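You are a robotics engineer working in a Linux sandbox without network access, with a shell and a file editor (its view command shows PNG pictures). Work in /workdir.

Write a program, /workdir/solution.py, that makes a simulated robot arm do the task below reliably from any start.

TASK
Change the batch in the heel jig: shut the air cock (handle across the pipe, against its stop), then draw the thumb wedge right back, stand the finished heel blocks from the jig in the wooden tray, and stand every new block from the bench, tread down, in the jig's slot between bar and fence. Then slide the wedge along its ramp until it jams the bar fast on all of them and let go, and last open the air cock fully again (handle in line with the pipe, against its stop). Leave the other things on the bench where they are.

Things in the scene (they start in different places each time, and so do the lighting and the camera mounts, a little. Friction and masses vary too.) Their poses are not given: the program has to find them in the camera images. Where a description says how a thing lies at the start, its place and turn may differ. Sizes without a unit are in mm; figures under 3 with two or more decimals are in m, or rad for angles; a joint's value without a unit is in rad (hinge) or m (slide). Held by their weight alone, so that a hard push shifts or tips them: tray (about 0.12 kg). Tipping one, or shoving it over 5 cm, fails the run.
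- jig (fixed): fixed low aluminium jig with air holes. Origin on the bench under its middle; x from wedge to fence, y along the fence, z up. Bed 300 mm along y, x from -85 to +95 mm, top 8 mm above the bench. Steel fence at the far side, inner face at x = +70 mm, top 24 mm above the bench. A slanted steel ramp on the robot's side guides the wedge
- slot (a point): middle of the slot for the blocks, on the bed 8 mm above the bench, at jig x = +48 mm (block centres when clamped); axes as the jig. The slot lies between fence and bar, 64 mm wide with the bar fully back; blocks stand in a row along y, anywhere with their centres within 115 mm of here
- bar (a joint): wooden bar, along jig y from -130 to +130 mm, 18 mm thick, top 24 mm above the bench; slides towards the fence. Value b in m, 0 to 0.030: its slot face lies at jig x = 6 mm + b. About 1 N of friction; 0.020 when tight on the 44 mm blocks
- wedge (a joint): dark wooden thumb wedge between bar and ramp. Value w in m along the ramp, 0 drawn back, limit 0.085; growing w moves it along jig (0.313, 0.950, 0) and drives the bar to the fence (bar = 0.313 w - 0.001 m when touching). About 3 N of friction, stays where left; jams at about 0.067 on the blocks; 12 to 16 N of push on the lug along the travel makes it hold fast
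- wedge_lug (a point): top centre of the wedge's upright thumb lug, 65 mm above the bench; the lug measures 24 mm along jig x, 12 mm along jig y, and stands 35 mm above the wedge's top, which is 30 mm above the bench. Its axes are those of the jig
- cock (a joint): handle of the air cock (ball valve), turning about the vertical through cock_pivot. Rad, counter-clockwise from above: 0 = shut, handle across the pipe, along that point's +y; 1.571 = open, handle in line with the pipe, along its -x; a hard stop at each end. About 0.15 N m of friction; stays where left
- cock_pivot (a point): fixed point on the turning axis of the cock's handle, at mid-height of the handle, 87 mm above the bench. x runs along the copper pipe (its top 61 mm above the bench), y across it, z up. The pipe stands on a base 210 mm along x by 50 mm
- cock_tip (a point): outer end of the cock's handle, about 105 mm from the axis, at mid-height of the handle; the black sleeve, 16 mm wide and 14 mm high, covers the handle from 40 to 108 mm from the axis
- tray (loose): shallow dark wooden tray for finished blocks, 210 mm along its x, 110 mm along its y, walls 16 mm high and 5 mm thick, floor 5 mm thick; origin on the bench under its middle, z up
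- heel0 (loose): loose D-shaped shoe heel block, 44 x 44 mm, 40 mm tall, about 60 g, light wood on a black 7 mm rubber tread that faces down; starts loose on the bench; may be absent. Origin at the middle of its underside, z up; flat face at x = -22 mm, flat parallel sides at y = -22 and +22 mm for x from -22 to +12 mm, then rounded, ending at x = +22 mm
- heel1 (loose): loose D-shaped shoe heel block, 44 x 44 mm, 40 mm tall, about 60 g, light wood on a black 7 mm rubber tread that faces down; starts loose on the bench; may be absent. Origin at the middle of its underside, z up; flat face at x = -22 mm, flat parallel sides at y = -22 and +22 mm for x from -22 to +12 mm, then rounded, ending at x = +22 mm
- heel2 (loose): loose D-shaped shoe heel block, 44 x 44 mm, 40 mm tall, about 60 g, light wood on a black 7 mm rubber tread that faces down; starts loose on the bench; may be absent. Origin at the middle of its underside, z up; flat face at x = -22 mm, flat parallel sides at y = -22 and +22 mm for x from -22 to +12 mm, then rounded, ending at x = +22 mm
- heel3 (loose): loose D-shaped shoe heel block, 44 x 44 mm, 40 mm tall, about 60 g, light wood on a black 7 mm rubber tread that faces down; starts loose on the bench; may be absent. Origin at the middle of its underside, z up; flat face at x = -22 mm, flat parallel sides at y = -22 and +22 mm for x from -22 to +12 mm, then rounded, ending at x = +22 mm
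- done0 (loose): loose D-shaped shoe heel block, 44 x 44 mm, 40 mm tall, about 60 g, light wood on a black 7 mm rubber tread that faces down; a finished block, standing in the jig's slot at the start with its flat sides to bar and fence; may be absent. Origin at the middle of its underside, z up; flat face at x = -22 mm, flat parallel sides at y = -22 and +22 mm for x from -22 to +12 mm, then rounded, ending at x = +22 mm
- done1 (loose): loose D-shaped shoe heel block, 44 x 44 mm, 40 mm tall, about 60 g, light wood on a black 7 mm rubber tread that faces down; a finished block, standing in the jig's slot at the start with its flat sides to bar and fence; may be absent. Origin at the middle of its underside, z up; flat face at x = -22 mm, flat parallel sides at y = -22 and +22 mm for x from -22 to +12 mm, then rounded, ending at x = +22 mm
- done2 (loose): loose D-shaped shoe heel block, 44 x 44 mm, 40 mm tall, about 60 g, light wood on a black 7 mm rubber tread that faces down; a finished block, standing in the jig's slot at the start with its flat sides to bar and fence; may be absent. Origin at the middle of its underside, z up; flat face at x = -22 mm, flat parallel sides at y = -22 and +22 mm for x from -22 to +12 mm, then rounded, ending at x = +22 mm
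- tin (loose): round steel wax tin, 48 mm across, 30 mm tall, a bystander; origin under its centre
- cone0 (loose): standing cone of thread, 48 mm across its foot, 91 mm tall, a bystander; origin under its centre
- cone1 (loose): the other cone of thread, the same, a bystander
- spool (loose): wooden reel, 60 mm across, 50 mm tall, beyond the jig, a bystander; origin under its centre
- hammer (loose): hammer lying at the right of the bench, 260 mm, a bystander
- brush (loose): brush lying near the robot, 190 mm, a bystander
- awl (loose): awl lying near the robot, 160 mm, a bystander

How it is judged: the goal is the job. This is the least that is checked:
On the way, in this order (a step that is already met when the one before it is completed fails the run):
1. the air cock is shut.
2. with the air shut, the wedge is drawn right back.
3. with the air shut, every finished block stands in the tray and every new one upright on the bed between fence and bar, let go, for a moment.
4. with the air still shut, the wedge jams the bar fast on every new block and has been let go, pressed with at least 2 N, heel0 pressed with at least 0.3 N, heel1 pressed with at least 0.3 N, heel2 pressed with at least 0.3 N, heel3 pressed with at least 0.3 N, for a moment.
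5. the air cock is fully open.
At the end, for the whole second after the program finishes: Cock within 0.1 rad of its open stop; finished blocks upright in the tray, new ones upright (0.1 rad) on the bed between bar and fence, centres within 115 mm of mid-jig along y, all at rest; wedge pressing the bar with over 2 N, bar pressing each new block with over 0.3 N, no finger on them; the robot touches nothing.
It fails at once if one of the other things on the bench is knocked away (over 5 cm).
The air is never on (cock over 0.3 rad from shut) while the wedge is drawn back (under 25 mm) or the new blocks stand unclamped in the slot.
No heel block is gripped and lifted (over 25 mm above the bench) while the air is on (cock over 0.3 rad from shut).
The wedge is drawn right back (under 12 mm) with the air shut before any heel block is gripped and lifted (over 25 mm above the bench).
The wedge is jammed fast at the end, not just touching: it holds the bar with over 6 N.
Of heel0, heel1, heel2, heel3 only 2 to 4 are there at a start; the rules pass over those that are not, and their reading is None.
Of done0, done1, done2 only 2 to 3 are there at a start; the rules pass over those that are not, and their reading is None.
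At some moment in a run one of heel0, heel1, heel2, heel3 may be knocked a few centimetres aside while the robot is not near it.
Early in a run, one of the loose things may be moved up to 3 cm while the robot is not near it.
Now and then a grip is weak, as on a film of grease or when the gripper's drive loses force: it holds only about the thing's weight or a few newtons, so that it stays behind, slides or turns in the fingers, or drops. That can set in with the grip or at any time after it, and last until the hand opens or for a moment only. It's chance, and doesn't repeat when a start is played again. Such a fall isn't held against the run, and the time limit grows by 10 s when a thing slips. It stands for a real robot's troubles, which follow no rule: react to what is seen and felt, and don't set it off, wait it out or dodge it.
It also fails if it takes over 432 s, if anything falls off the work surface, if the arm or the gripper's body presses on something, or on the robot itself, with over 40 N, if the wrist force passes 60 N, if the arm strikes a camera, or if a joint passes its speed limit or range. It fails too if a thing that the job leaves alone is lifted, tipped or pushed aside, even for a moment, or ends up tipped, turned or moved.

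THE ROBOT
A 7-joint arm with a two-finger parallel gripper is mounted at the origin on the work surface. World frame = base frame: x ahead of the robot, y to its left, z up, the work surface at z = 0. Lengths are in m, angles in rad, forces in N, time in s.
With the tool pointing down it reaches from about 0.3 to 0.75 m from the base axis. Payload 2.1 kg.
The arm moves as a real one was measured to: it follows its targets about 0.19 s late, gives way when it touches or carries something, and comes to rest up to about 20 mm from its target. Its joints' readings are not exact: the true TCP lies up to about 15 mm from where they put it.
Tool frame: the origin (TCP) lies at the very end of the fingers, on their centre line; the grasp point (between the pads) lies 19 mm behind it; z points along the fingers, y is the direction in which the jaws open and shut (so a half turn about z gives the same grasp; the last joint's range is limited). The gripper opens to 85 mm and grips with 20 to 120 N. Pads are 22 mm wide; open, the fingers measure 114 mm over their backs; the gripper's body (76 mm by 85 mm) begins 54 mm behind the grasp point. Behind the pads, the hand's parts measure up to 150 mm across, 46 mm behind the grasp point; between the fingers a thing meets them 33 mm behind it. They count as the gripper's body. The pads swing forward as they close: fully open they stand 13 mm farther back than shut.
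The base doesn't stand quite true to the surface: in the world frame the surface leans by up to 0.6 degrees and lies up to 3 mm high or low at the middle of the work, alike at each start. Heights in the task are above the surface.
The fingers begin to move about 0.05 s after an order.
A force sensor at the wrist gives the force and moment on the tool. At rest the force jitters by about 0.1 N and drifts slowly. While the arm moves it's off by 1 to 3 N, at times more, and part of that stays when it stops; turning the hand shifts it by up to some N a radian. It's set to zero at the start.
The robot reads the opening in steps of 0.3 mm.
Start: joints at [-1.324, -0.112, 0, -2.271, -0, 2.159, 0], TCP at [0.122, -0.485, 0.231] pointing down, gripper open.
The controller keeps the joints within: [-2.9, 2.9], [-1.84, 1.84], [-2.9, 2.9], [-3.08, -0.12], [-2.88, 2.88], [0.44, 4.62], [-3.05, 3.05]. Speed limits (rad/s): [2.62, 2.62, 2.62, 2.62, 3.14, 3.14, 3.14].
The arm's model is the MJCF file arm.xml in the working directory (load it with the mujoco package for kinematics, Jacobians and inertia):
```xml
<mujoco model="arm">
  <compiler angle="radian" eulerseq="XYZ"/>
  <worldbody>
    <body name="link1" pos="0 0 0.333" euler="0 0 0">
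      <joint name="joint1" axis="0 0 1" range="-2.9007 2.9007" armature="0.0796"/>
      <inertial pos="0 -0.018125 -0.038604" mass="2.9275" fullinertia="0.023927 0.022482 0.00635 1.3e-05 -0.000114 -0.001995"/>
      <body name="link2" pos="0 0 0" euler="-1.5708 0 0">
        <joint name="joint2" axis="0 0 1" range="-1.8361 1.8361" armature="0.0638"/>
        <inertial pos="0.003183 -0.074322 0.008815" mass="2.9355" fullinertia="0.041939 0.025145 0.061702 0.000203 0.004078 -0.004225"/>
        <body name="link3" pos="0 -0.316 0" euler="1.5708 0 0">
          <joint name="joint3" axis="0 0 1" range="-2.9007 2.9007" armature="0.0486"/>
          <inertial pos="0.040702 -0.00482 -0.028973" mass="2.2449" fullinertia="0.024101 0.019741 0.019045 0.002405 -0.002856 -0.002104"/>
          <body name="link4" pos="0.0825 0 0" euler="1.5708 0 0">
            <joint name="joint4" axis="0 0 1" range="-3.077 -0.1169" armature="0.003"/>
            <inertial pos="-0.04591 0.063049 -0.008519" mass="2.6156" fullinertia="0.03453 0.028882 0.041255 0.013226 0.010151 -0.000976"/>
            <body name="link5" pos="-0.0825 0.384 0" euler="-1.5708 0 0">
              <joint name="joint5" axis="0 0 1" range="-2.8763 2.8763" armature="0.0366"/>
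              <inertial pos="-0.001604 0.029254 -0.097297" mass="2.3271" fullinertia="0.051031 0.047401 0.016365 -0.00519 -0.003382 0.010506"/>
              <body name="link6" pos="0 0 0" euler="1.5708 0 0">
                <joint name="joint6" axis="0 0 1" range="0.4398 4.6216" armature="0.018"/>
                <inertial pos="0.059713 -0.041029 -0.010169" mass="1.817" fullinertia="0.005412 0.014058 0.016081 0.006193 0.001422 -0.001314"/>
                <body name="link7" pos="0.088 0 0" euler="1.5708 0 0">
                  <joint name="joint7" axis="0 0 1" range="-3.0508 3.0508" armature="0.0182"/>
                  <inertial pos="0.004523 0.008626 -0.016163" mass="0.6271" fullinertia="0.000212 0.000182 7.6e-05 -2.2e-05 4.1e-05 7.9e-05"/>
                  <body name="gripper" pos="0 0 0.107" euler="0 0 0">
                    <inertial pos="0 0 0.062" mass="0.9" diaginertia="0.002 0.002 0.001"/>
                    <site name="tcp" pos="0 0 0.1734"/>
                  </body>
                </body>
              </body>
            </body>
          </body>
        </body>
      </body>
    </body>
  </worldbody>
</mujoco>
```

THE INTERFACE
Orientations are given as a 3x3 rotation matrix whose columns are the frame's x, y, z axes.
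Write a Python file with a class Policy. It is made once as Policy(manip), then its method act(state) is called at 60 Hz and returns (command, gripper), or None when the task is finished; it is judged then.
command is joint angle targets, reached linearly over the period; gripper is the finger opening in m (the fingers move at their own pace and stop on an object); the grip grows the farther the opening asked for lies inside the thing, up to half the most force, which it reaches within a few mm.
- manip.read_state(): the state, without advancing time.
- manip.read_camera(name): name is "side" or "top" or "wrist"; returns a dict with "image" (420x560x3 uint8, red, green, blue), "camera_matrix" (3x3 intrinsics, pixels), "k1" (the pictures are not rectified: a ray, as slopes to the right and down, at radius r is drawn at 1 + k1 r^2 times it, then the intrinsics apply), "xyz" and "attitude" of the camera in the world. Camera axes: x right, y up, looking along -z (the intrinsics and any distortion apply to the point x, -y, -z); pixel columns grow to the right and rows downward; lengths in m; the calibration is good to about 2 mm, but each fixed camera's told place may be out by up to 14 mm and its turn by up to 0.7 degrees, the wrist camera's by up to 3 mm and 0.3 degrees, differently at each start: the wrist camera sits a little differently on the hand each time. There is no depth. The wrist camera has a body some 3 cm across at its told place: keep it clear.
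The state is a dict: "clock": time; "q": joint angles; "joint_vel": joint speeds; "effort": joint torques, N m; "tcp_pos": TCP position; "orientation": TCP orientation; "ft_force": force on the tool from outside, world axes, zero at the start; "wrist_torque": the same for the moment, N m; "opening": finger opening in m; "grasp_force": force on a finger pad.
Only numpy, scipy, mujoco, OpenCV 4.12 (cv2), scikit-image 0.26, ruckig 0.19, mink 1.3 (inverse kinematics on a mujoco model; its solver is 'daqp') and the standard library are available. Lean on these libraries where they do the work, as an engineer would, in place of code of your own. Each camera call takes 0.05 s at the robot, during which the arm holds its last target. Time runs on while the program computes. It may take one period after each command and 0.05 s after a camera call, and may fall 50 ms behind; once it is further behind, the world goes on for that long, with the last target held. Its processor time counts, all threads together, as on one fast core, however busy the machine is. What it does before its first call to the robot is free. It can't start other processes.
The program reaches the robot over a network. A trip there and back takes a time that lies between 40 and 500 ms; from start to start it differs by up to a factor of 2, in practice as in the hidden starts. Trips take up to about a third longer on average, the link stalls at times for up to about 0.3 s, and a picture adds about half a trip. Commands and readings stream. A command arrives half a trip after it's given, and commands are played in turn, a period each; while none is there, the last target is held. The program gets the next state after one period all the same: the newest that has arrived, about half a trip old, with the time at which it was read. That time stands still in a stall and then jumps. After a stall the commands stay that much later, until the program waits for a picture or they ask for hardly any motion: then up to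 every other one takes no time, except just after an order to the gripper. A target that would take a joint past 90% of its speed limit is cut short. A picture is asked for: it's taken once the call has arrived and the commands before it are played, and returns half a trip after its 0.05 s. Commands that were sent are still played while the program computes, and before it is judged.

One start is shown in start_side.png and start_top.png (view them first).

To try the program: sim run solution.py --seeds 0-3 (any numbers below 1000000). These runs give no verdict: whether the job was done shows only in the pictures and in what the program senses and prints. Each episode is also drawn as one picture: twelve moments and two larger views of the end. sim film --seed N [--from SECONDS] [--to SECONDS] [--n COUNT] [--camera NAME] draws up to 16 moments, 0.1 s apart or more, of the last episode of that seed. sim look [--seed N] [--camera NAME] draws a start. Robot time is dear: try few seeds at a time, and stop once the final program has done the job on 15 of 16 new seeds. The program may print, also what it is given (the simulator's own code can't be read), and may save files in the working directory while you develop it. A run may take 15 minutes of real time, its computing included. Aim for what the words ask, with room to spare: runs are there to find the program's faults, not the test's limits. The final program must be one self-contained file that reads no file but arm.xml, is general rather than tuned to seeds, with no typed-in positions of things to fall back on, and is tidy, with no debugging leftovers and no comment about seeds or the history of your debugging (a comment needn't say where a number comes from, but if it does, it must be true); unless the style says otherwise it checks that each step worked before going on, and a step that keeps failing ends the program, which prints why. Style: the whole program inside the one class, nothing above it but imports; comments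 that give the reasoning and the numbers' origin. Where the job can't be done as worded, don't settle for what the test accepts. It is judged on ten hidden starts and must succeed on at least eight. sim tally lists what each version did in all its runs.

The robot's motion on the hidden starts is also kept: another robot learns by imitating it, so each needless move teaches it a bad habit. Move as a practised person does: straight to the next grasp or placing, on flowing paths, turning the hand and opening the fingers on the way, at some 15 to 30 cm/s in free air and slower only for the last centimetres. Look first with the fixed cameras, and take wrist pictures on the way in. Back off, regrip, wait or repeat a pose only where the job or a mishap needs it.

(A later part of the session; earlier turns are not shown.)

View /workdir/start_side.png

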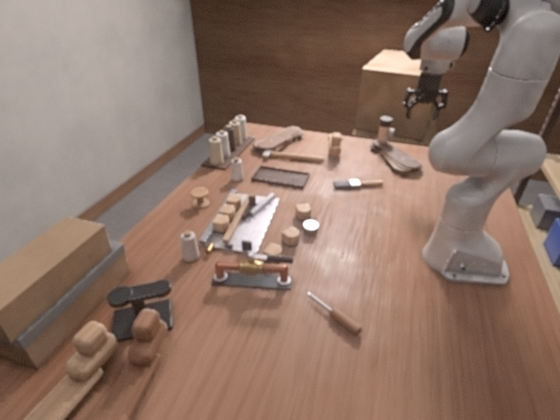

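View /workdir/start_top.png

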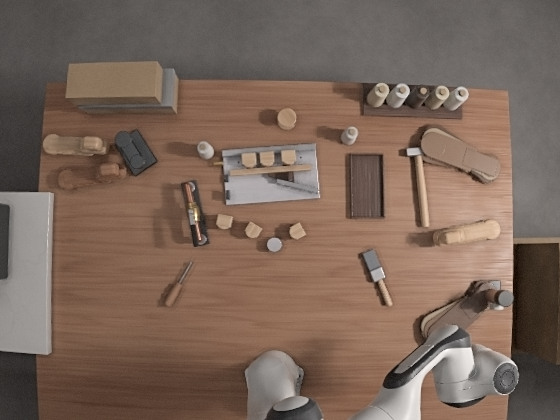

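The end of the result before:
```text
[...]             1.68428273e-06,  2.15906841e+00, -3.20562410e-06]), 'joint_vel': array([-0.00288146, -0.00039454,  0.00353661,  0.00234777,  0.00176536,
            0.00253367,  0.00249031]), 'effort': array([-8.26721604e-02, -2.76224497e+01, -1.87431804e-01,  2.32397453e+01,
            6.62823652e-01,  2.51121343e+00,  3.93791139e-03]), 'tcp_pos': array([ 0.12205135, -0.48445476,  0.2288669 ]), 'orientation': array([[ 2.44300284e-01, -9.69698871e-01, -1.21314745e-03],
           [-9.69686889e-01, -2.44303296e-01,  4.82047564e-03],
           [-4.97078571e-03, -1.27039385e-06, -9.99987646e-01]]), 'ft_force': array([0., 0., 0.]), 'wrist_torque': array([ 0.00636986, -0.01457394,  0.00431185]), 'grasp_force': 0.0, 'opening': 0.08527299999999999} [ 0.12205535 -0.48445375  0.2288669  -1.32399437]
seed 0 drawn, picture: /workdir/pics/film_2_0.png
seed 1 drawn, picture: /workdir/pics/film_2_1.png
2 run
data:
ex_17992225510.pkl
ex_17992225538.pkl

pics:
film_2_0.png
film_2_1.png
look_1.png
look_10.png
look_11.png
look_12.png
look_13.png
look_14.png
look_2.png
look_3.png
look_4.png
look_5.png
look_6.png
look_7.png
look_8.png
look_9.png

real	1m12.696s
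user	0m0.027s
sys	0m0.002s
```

```bash
cd /workdir; cat > dev/an1.py <<'EOF'
import pickle,glob,numpy as np,cv2
from scipy.spatial.transform import Rotation as Rot
np.set_printoptions(precision=4,suppress=True,linewidth=150)
for k,f in enumerate(sorted(glob.glob('data/ex_*.pkl'))):
    log,pics=pickle.load(open(f,'rb'))
    ims=[]
    for i,(n,c,st,j) in enumerate(pics):
        if i<3: print(n,c.keys(),c['camera_matrix'].ravel(),c['k1'],c['xyz'],c['attitude'].ravel())
        if n=='wrist':
            R=st['orientation']; print(i,round(st['clock'],2),round(log[max(j-1,0)][0]['clock'],2),R.T@(c['xyz']-st['tcp_pos']),Rot.from_matrix(R.T@c['attitude']).as_euler('xyz',degrees=True),st['opening'])
        cv2.imwrite(f'data/e{k}_{i}.png',c['image'][...,::-1]); 
        if n=='wrist': ims.append(c['image'][...,::-1])
    ims=ims[1:13]
    cv2.imwrite(f'm{k}.png',np.vstack([np.hstack(ims[i*3:i*3+3]) for i in range(4)]))
EOF
python dev/an1.py; python -c "import matplotlib; print(matplotlib.__version__)"
```

View /workdir/m0.png

View /workdir/m1.png

```text
top dict_keys(['image', 'camera_matrix', 'k1', 'xyz', 'attitude']) [486.6437   0.     278.7049   0.     486.6437 214.5717   0.       0.       1.    ] -0.1791804845273926 [ 0.4073 -0.0162  1.5444] [-0.013   0.9969 -0.0772 -0.9999 -0.0132 -0.0013 -0.0024  0.0771  0.997 ]
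side dict_keys(['image', 'camera_matrix', 'k1', 'xyz', 'attitude']) [364.5477   0.     284.6253   0.     364.5477 207.8732   0.       0.       1.    ] 0.02120926632587532 [0.2213 0.9097 0.6802] [-0.9482  0.1841 -0.2589 -0.3172 -0.5031  0.8039  0.0177  0.8444  0.5355]
wrist dict_keys(['image', 'camera_matrix', 'k1', 'xyz', 'attitude']) [293.1655   0.     280.7028   0.     293.1655 209.3461   0.       0.       1.    ] -0.05145218460486359 [ 0.096  -0.42    0.3718] [ 0.9697 -0.2352 -0.0667  0.2445  0.933   0.264   0.0001 -0.2723  0.9622]
2 0.89 0.0 [-0.0695  0.0095 -0.1426] [163.9162   0.0059 -90.0106] 0.08527299999999999
3 4.69 4.38 [-0.0695  0.0095 -0.1426] [163.917    0.0056 -90.011 ] 0.085004
4 8.22 7.86 [-0.0695  0.0095 -0.1426] [163.9158   0.0058 -90.0103] 0.085004
5 11.79 11.4 [-0.0695  0.0095 -0.1426] [163.9157   0.006  -90.0097] 0.085004
6 15.33 14.97 [-0.0696  0.0095 -0.1426] [163.9167   0.0047 -90.0099] 0.085004
7 18.85 18.48 [-0.0695  0.0095 -0.1426] [163.9159   0.0045 -90.0112] 0.085004
8 22.43 22.02 [-0.0695  0.0095 -0.1426] [163.9164   0.0058 -90.0103] 0.085004
9 26.06 25.62 [-0.0695  0.0095 -0.1426] [163.9161   0.0056 -90.009 ] 0.085004
10 29.52 29.2 [-0.0695  0.0095 -0.1426] [163.9162   0.0057 -90.0105] 0.085004
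11 33.04 32.71 [-0.0695  0.0095 -0.1426] [163.9152   0.0062 -90.0106] 0.085004
12 36.55 36.27 [-0.0696  0.0095 -0.1426] [163.9168   0.006  -90.0106] 0.085004
15 38.48 38.19 [-0.0695  0.0095 -0.1426] [163.9165   0.0055 -90.0105] 0.059987
16 39.83 39.48 [-0.0696  0.0095 -0.1426] [163.9166   0.0052 -90.0106] 0.044115999999999995
17 41.15 40.79 [-0.0695  0.0095 -0.1426] [163.9162   0.0057 -90.0102] 0.015871
18 42.5 42.15 [-0.0695  0.0095 -0.1426] [163.9159   0.0065 -90.0104] 0.0
top dict_keys(['image', 'camera_matrix', 'k1', 'xyz', 'attitude']) [486.6437   0.     278.7049   0.     486.6437 214.5717   0.       0.       1.    ] -0.1791804845273926 [ 0.3798 -0.0027  1.559 ] [-0.0198  0.9962 -0.0853 -0.9997 -0.0208 -0.0099 -0.0116  0.0851  0.9963]
side dict_keys(['image', 'camera_matrix', 'k1', 'xyz', 'attitude']) [364.5477   0.     284.6253   0.     364.5477 207.8732   0.       0.       1.    ] 0.02120926632587532 [0.2211 0.9231 0.6956] [-0.9571  0.1407 -0.2531 -0.289  -0.5201  0.8037 -0.0186  0.8425  0.5384]
wrist dict_keys(['image', 'camera_matrix', 'k1', 'xyz', 'attitude']) [293.1655   0.     280.7028   0.     293.1655 209.3461   0.       0.       1.    ] -0.05145218460486359 [ 0.096  -0.42    0.3718] [ 0.9697 -0.2352 -0.0667  0.2445  0.933   0.264   0.0001 -0.2723  0.9622]
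2 0.91 0.0 [-0.0695  0.0095 -0.1426] [163.9159   0.0057 -90.01  ] 0.08527299999999999
3 4.72 4.39 [-0.0696  0.0095 -0.1426] [163.9163   0.0057 -90.0096] 0.085004
4 8.27 7.92 [-0.0696  0.0095 -0.1426] [163.9172   0.0057 -90.0111] 0.085004
5 11.82 11.47 [-0.0695  0.0095 -0.1426] [163.9157   0.0057 -90.0102] 0.085004
6 15.4 15.02 [-0.0695  0.0095 -0.1426] [163.9161   0.0059 -90.0109] 0.085004
7 18.93 18.59 [-0.0695  0.0095 -0.1426] [163.9166   0.0056 -90.0102] 0.085004
8 22.43 22.12 [-0.0695  0.0095 -0.1426] [163.9163   0.0059 -90.0104] 0.085004
9 25.97 25.62 [-0.0695  0.0095 -0.1426] [163.9162   0.0055 -90.0108] 0.085004
10 29.52 29.16 [-0.0695  0.0095 -0.1426] [163.9168   0.0057 -90.0112] 0.085004
11 33.05 32.71 [-0.0696  0.0095 -0.1426] [163.917    0.0055 -90.0104] 0.085004
12 36.6 36.25 [-0.0695  0.0095 -0.1426] [163.916    0.0057 -90.0098] 0.085004
15 38.6 38.22 [-0.0695  0.0095 -0.1426] [163.9162   0.0062 -90.0095] 0.059987
16 39.85 39.57 [-0.0696  0.0095 -0.1426] [163.9164   0.006  -90.0113] 0.044115999999999995
17 41.28 40.93 [-0.0695  0.0095 -0.1426] [163.9159   0.0062 -90.0089] 0.015871
18 42.62 42.27 [-0.0695  0.0095 -0.1426] [163.9168   0.0061 -90.0096] 0.0
Traceback (most recent call last):
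  File "<string>", line 1, in <module>
    import matplotlib; print(matplotlib.__version__)
    ^^^^^^^^^^^^^^^^^
ModuleNotFoundError: No module named 'matplotlib'
```

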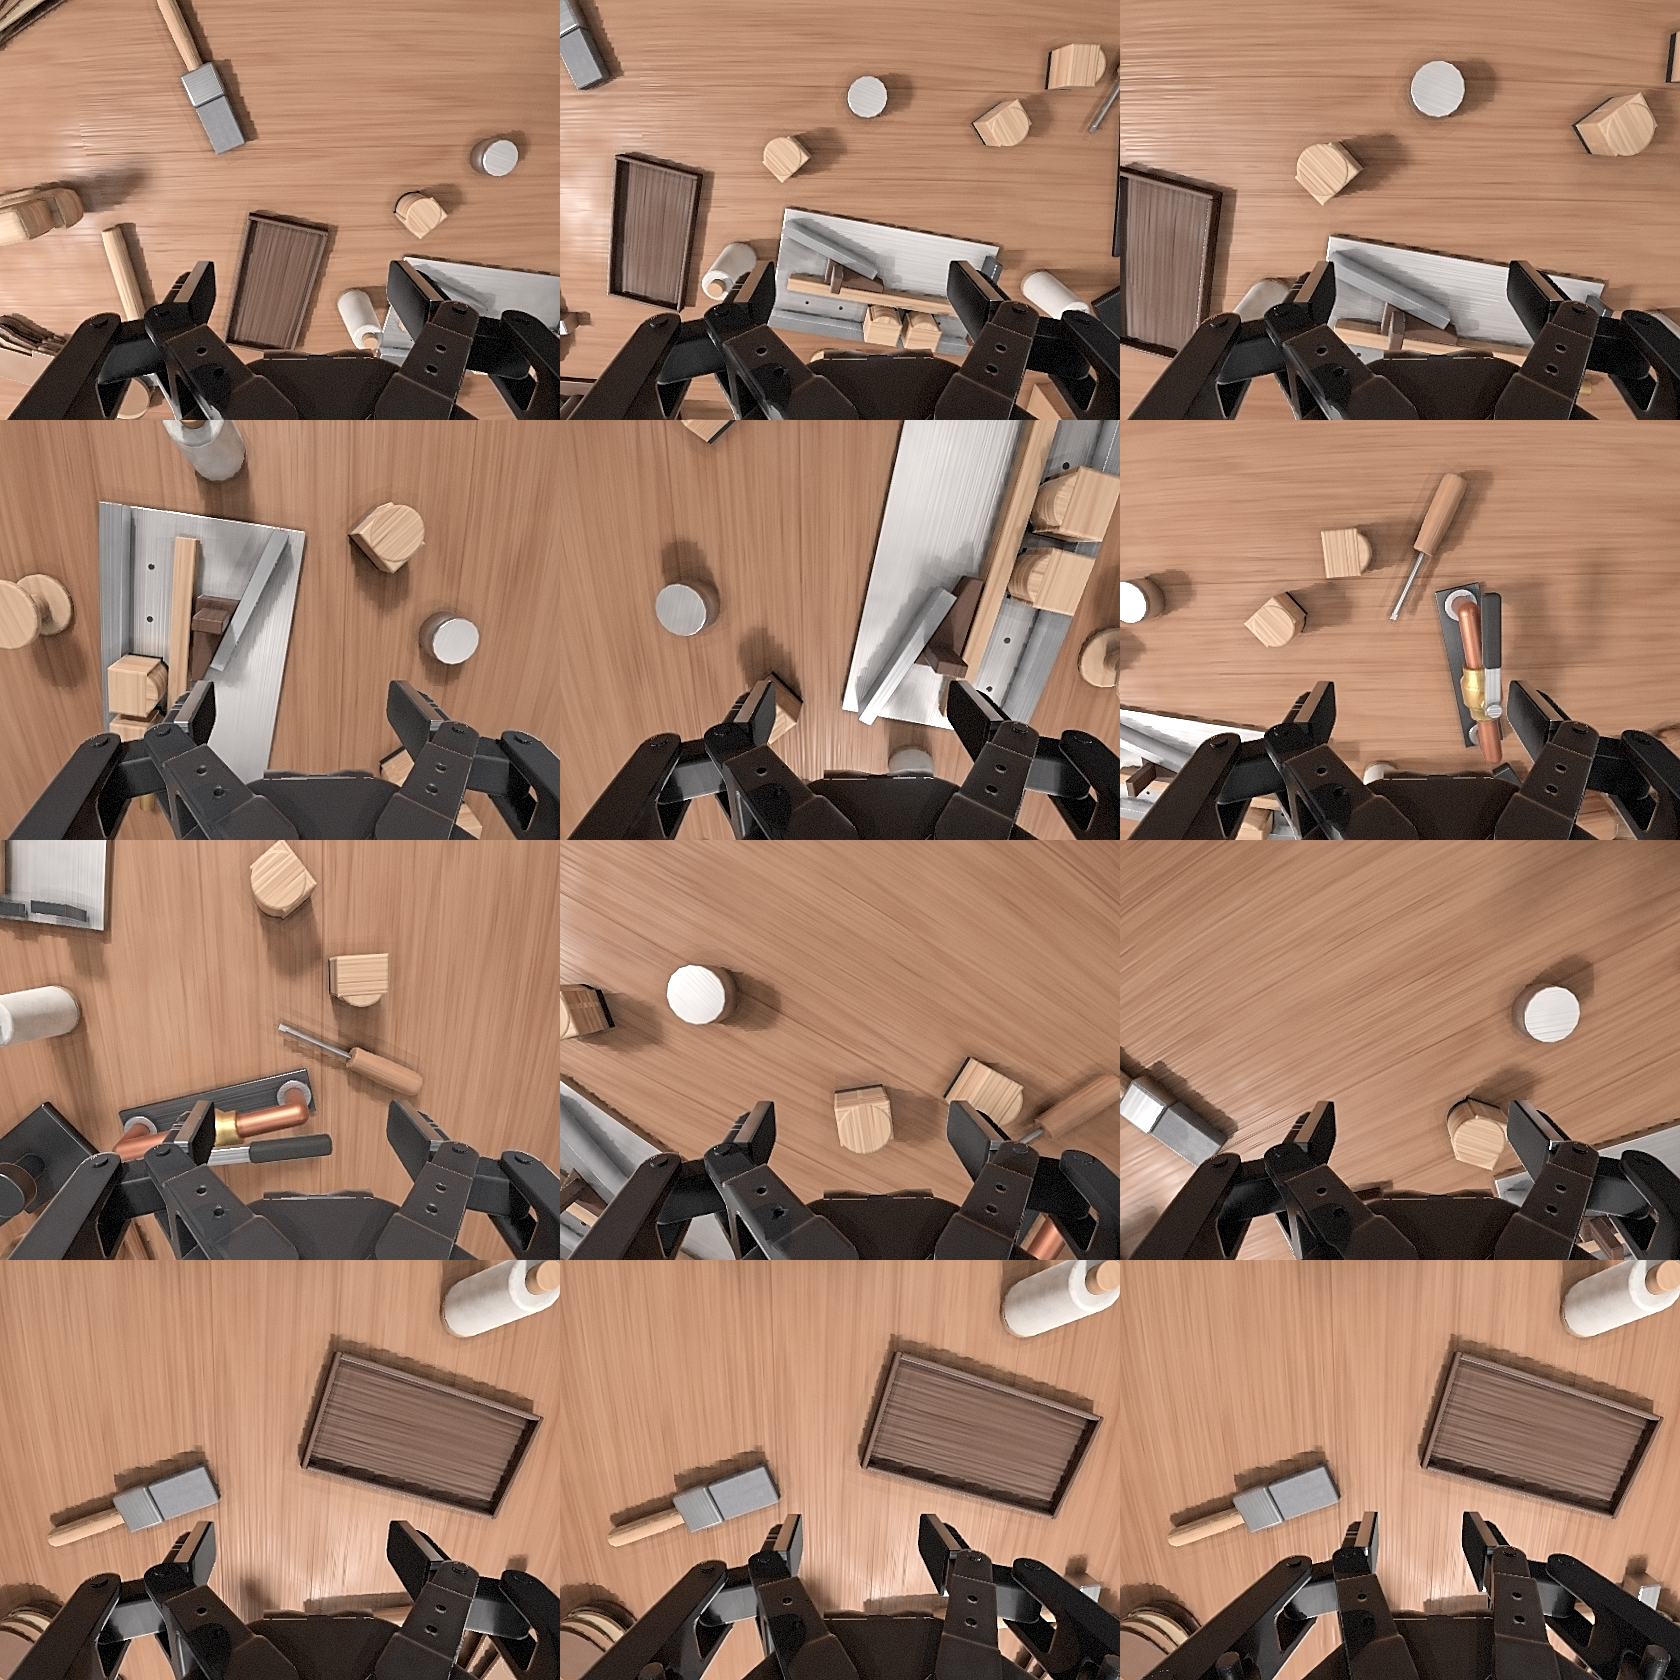

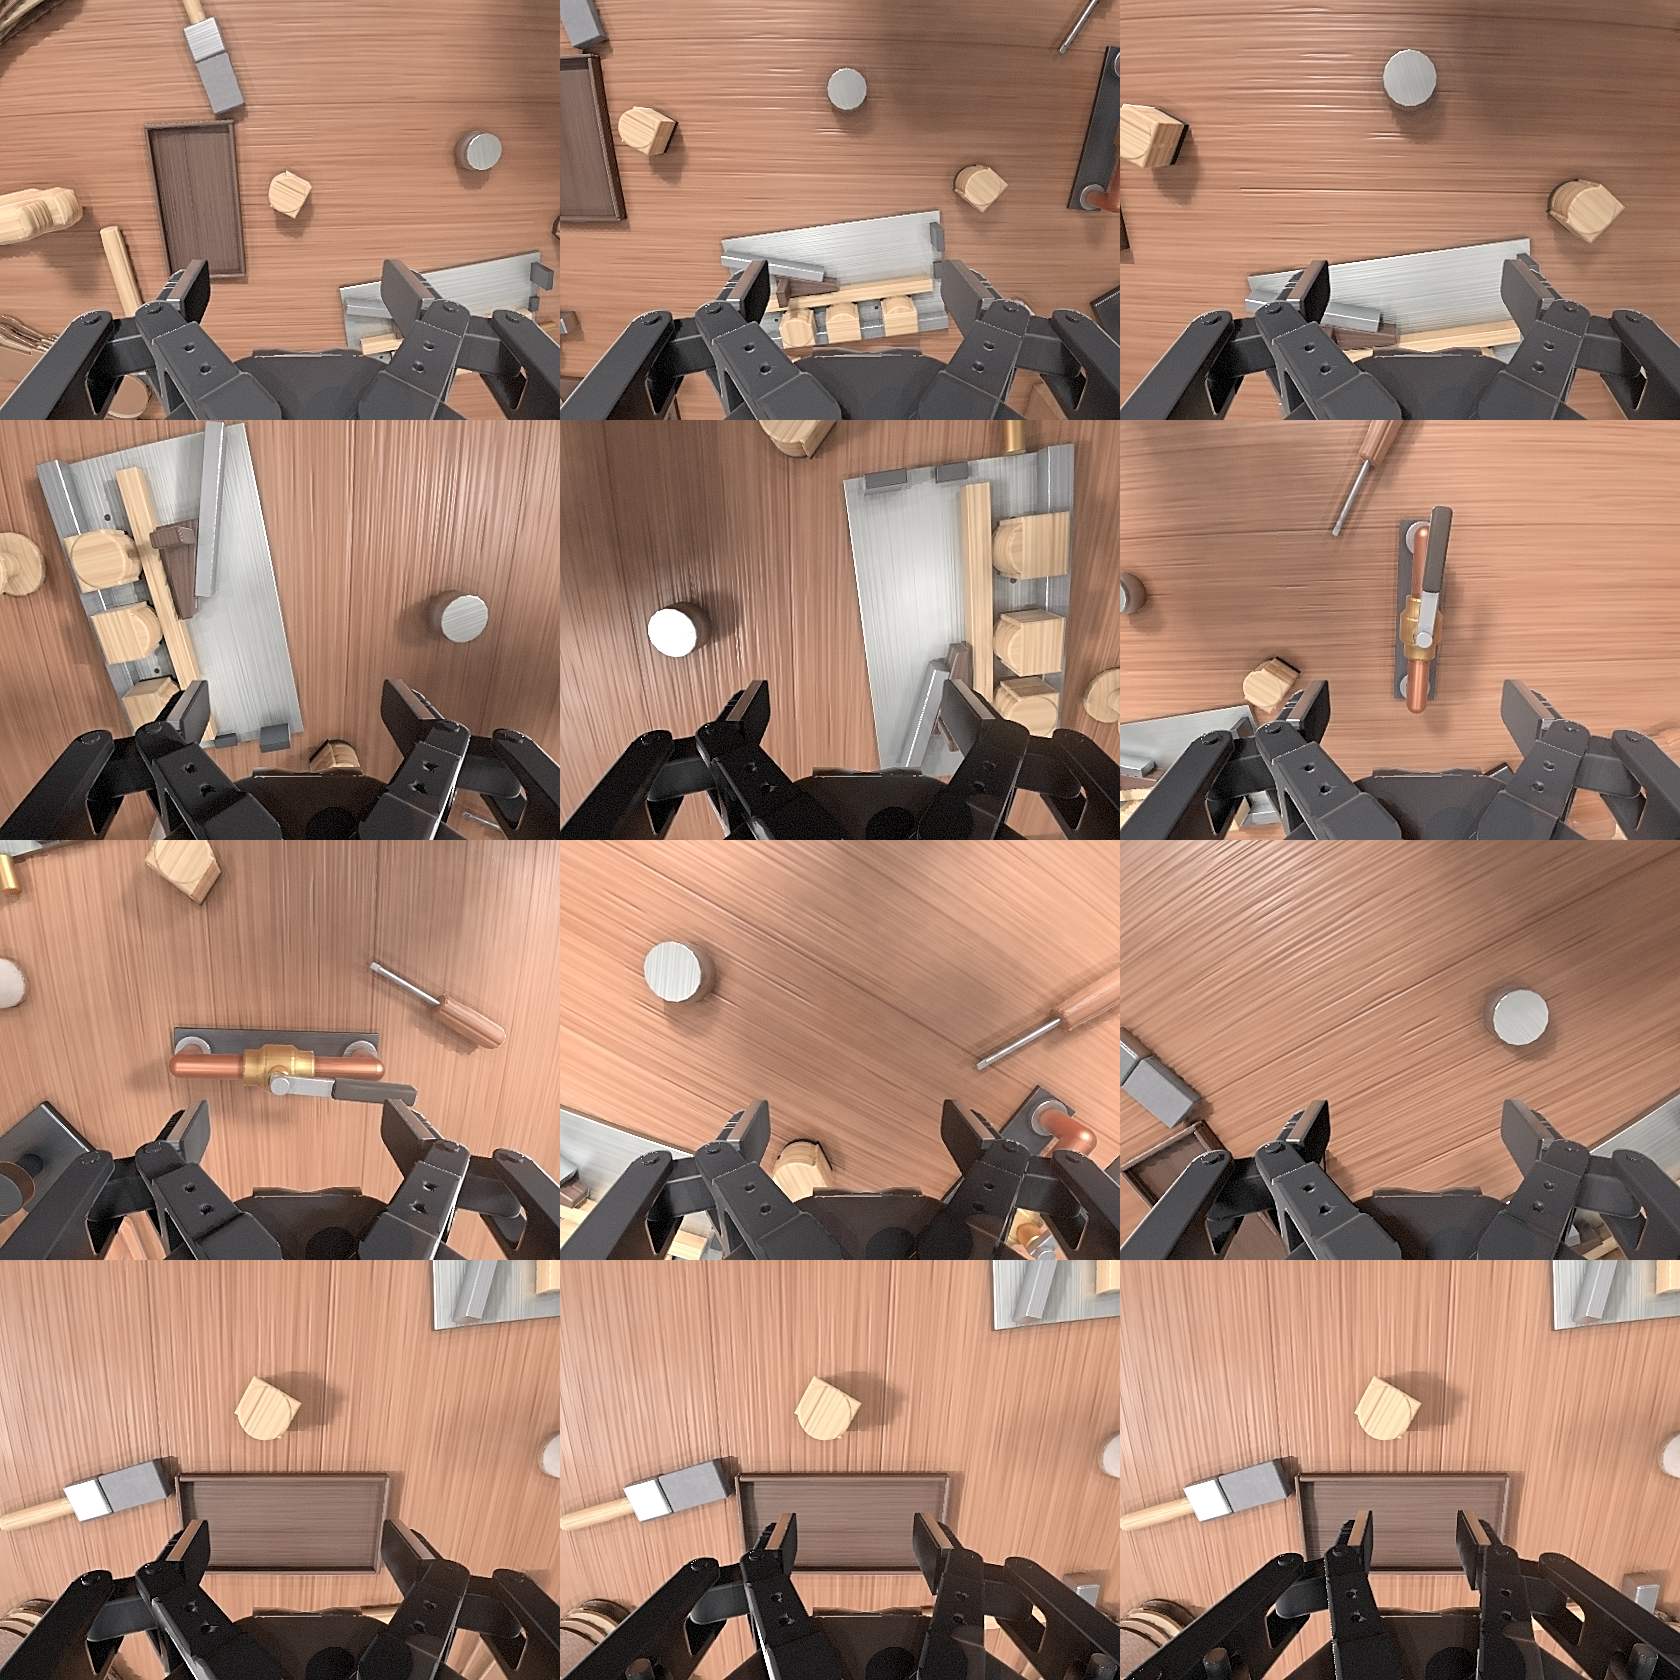

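```bash
cd /workdir; python -c "
import cv2,numpy as np
a=cv2.imread('data/e0_6.png')[60:340,60:340]; b=cv2.imread('data/e1_7.png')[0:280,260:540];c=cv2.imread('data/e1_9.png')[100:380,150:430];d=cv2.imread('data/e1_6.png')[0:280,20:300]
r=lambda i:cv2.resize(i,None,fx=3,fy=3,interpolation=cv2.INTER_CUBIC)
cv2.imwrite('m0.png',np.vstack([np.hstack([r(a),r(b)]),np.hstack([r(c),r(d)])]))
"
cat > dev/plot.py <<'EOF'
import numpy as np,cv2
COL=[(200,0,0),(0,150,0),(0,0,220),(0,160,200),(180,0,180),(150,150,0),(0,0,0)]
def plot(panels,fn,W=1800,H=200):
    out=[]
    for title,t,Y in panels:
        Y=np.asarray(Y,float); Y=Y[:,None] if Y.ndim==1 else Y; t=np.asarray(t)
        im=np.full((H,W,3),255,np.uint8); lo,hi=np.nanmin(Y),np.nanmax(Y); hi+=1e-9
        X=(60+(t-t[0])/(t[-1]-t[0])*(W-70)).astype(int); f=lambda y:(H-12-(y-lo)/(hi-lo)*(H-24))
        st=10**np.floor(np.log10((hi-lo)/2)); st*= 1 if (hi-lo)/st<8 else 2 if (hi-lo)/st<14 else 5
        for v in np.arange(np.ceil(lo/st)*st,hi,st):
            cv2.line(im,(60,int(f(v))),(W,int(f(v))),(220,220,220)); cv2.putText(im,'%.4g'%round(v,6),(0,int(f(v))+4),0,.4,(0,0,0))
        ts=1 if t[-1]-t[0]<70 else 5
        for v in np.arange(np.ceil(t[0]/ts)*ts,t[-1],ts):
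            x=int(60+(v-t[0])/(t[-1]-t[0])*(W-70)); cv2.line(im,(x,0),(x,H),(230,230,230)); cv2.putText(im,'%d'%v,(x,H-1),0,.35,(0,0,0))
        for k in range(Y.shape[1]): cv2.polylines(im,[np.c_[X,f(Y[:,k])].astype(np.int32)],False,COL[k%7],1,cv2.LINE_AA)
        cv2.putText(im,title,(70,14),0,.5,(0,0,0)); out.append(im)
    cv2.imwrite(fn,np.vstack(out))
EOF
cat > dev/an2.py <<'EOF'
import pickle,glob,numpy as np,sys,mujoco
sys.path.insert(0,'dev'); from plot import plot
np.set_printoptions(precision=4,suppress=True,linewidth=150)
m=mujoco.MjModel.from_xml_path('arm.xml'); d=mujoco.MjData(m)
def fk(q):
    d.qpos[:]=q; mujoco.mj_forward(m,d); return d.site_xpos[0].copy(), d.qfrc_bias.copy()
f=sorted(glob.glob('data/ex_*.pkl'))[0]
log,pics=pickle.load(open(f,'rb'))
t=np.array([l[0]['clock'] for l in log]); q=np.array([l[0]['q'] for l in log]); c=np.array([l[1] for l in log])
ef=np.array([l[0]['effort'] for l in log]); F=np.array([l[0]['ft_force'] for l in log])
P=np.array([fk(x)[0] for x in q]); C=np.array([fk(x)[0] for x in c]); G=np.array([fk(x)[1] for x in q])
print(np.diff(t)[:100])
for n,cam,st,j in pics[3:13]: print(c[j-1]-st['q'], (C[j-1]-st['tcp_pos'])*1000, st['effort']-fk(st['q'])[1])
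plot([('cmd-q',t,np.clip(c-q,-.05,.05)),('pos',t,np.c_[P,C]),('err',t,np.clip(C-P,-.03,.03)),('eff-g',t,ef-G),('F',t,F),('open',t,[[l[0]['opening'],l[2]] for l in log])],'m1.png',H=260)
EOF
python dev/an2.py
```

View /workdir/m0.png

View /workdir/m1.png

```text
[0.9083 0.0167 0.0167 0.0166 0.0167 0.0167 0.     0.0166 0.0167 0.0167 0.0166 0.0084 0.0166 0.0167 0.0167 0.0333 0.0167 0.0166 0.     0.0167 0.0167
 0.0166 0.0417 0.0167 0.0166 0.     0.0084 0.0166 0.0167 0.0167 0.0166 0.0167 0.0167 0.0333 0.0167 0.0166 0.025  0.0167 0.0167 0.025  0.0166 0.0167
 0.0167 0.     0.     0.0166 0.0167 0.0167 0.0333 0.0167 0.0166 0.025  0.0167 0.0167 0.0166 0.0084 0.0166 0.0167 0.0167 0.025  0.0166 0.0167 0.0083
 0.     0.0167 0.0167 0.0166 0.0417 0.0167 0.0166 0.     0.0084 0.0166 0.0167 0.0333 0.0167 0.0167 0.0166 0.0167 0.0167 0.0166 0.0167 0.0167 0.0166
 0.0167 0.0083 0.     0.0084 0.0166 0.0167 0.0583 0.0167 0.0083 0.     0.0167 0.0167 0.0166 0.0334 0.0166 0.0167]
[ 0.0046  0.007  -0.0059  0.0274 -0.     -0.0331 -0.0221] [ 0.9849 -1.1412  6.2093] [ 0.2956 -0.7665 -0.2289  1.8869 -0.1663 -0.6743 -0.5333]
[ 0.009   0.0076 -0.0059  0.0259 -0.     -0.0271  0.0235] [2.4042 1.6367 5.743 ] [ 0.2795 -0.7877 -0.3866  1.8373  0.1923 -0.4828  0.5363]
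[ 0.009  -0.0079 -0.0059 -0.011  -0.      0.0202  0.0235] [1.6503 1.5153 1.1483] [ 0.2604 -0.8002 -0.3662 -0.1699  0.2122  0.7019  0.5351]
[ 0.0056  0.0055 -0.0059  0.0252 -0.     -0.0279 -0.0216] [ 3.4497 -0.278   5.1415] [ 0.4242 -0.9432 -0.0647  1.8227 -0.2379 -0.4776 -0.5373]
[ 0.0056  0.0054 -0.0059  0.0114 -0.      0.0107  0.0212] [ 7.6391 -0.313   2.6749] [-0.2301 -0.8066 -0.7072  1.4314  0.2093  0.7718  0.5397]
[ 0.005   0.0039 -0.0075  0.0244 -0.     -0.0336 -0.023 ] [ 1.6787 -0.4387  5.7531] [ 0.208  -0.9962 -0.3612  1.6527 -0.2059 -0.7318 -0.5376]
[ 0.005  -0.0079 -0.0075 -0.0113 -0.      0.0222 -0.0228] [2.6128 0.1932 1.3315] [ 0.1787 -0.9278 -0.3594 -0.0811 -0.2296  0.7943 -0.5337]
[-0.0129 -0.0359  0.008  -0.0255 -0.      0.016   0.0187] [-0.6147 -2.7026  6.3602] [-1.2626 -2.5201 -0.3448 -0.3612  0.2646  0.7016  0.5389]
[-0.014   0.001   0.0101  0.009  -0.      0.007   0.0191] [ 5.8896 -3.6967  3.6451] [-1.2331 -0.8717 -0.1616  1.4316  0.2525  0.6558  0.5434]
[-0.013   0.0049  0.0102  0.025  -0.     -0.0333  0.0198] [ 0.935  -2.2457  4.9009] [-1.3067 -0.7738 -0.2349  1.6548  0.2444 -0.7154  0.5401]
```

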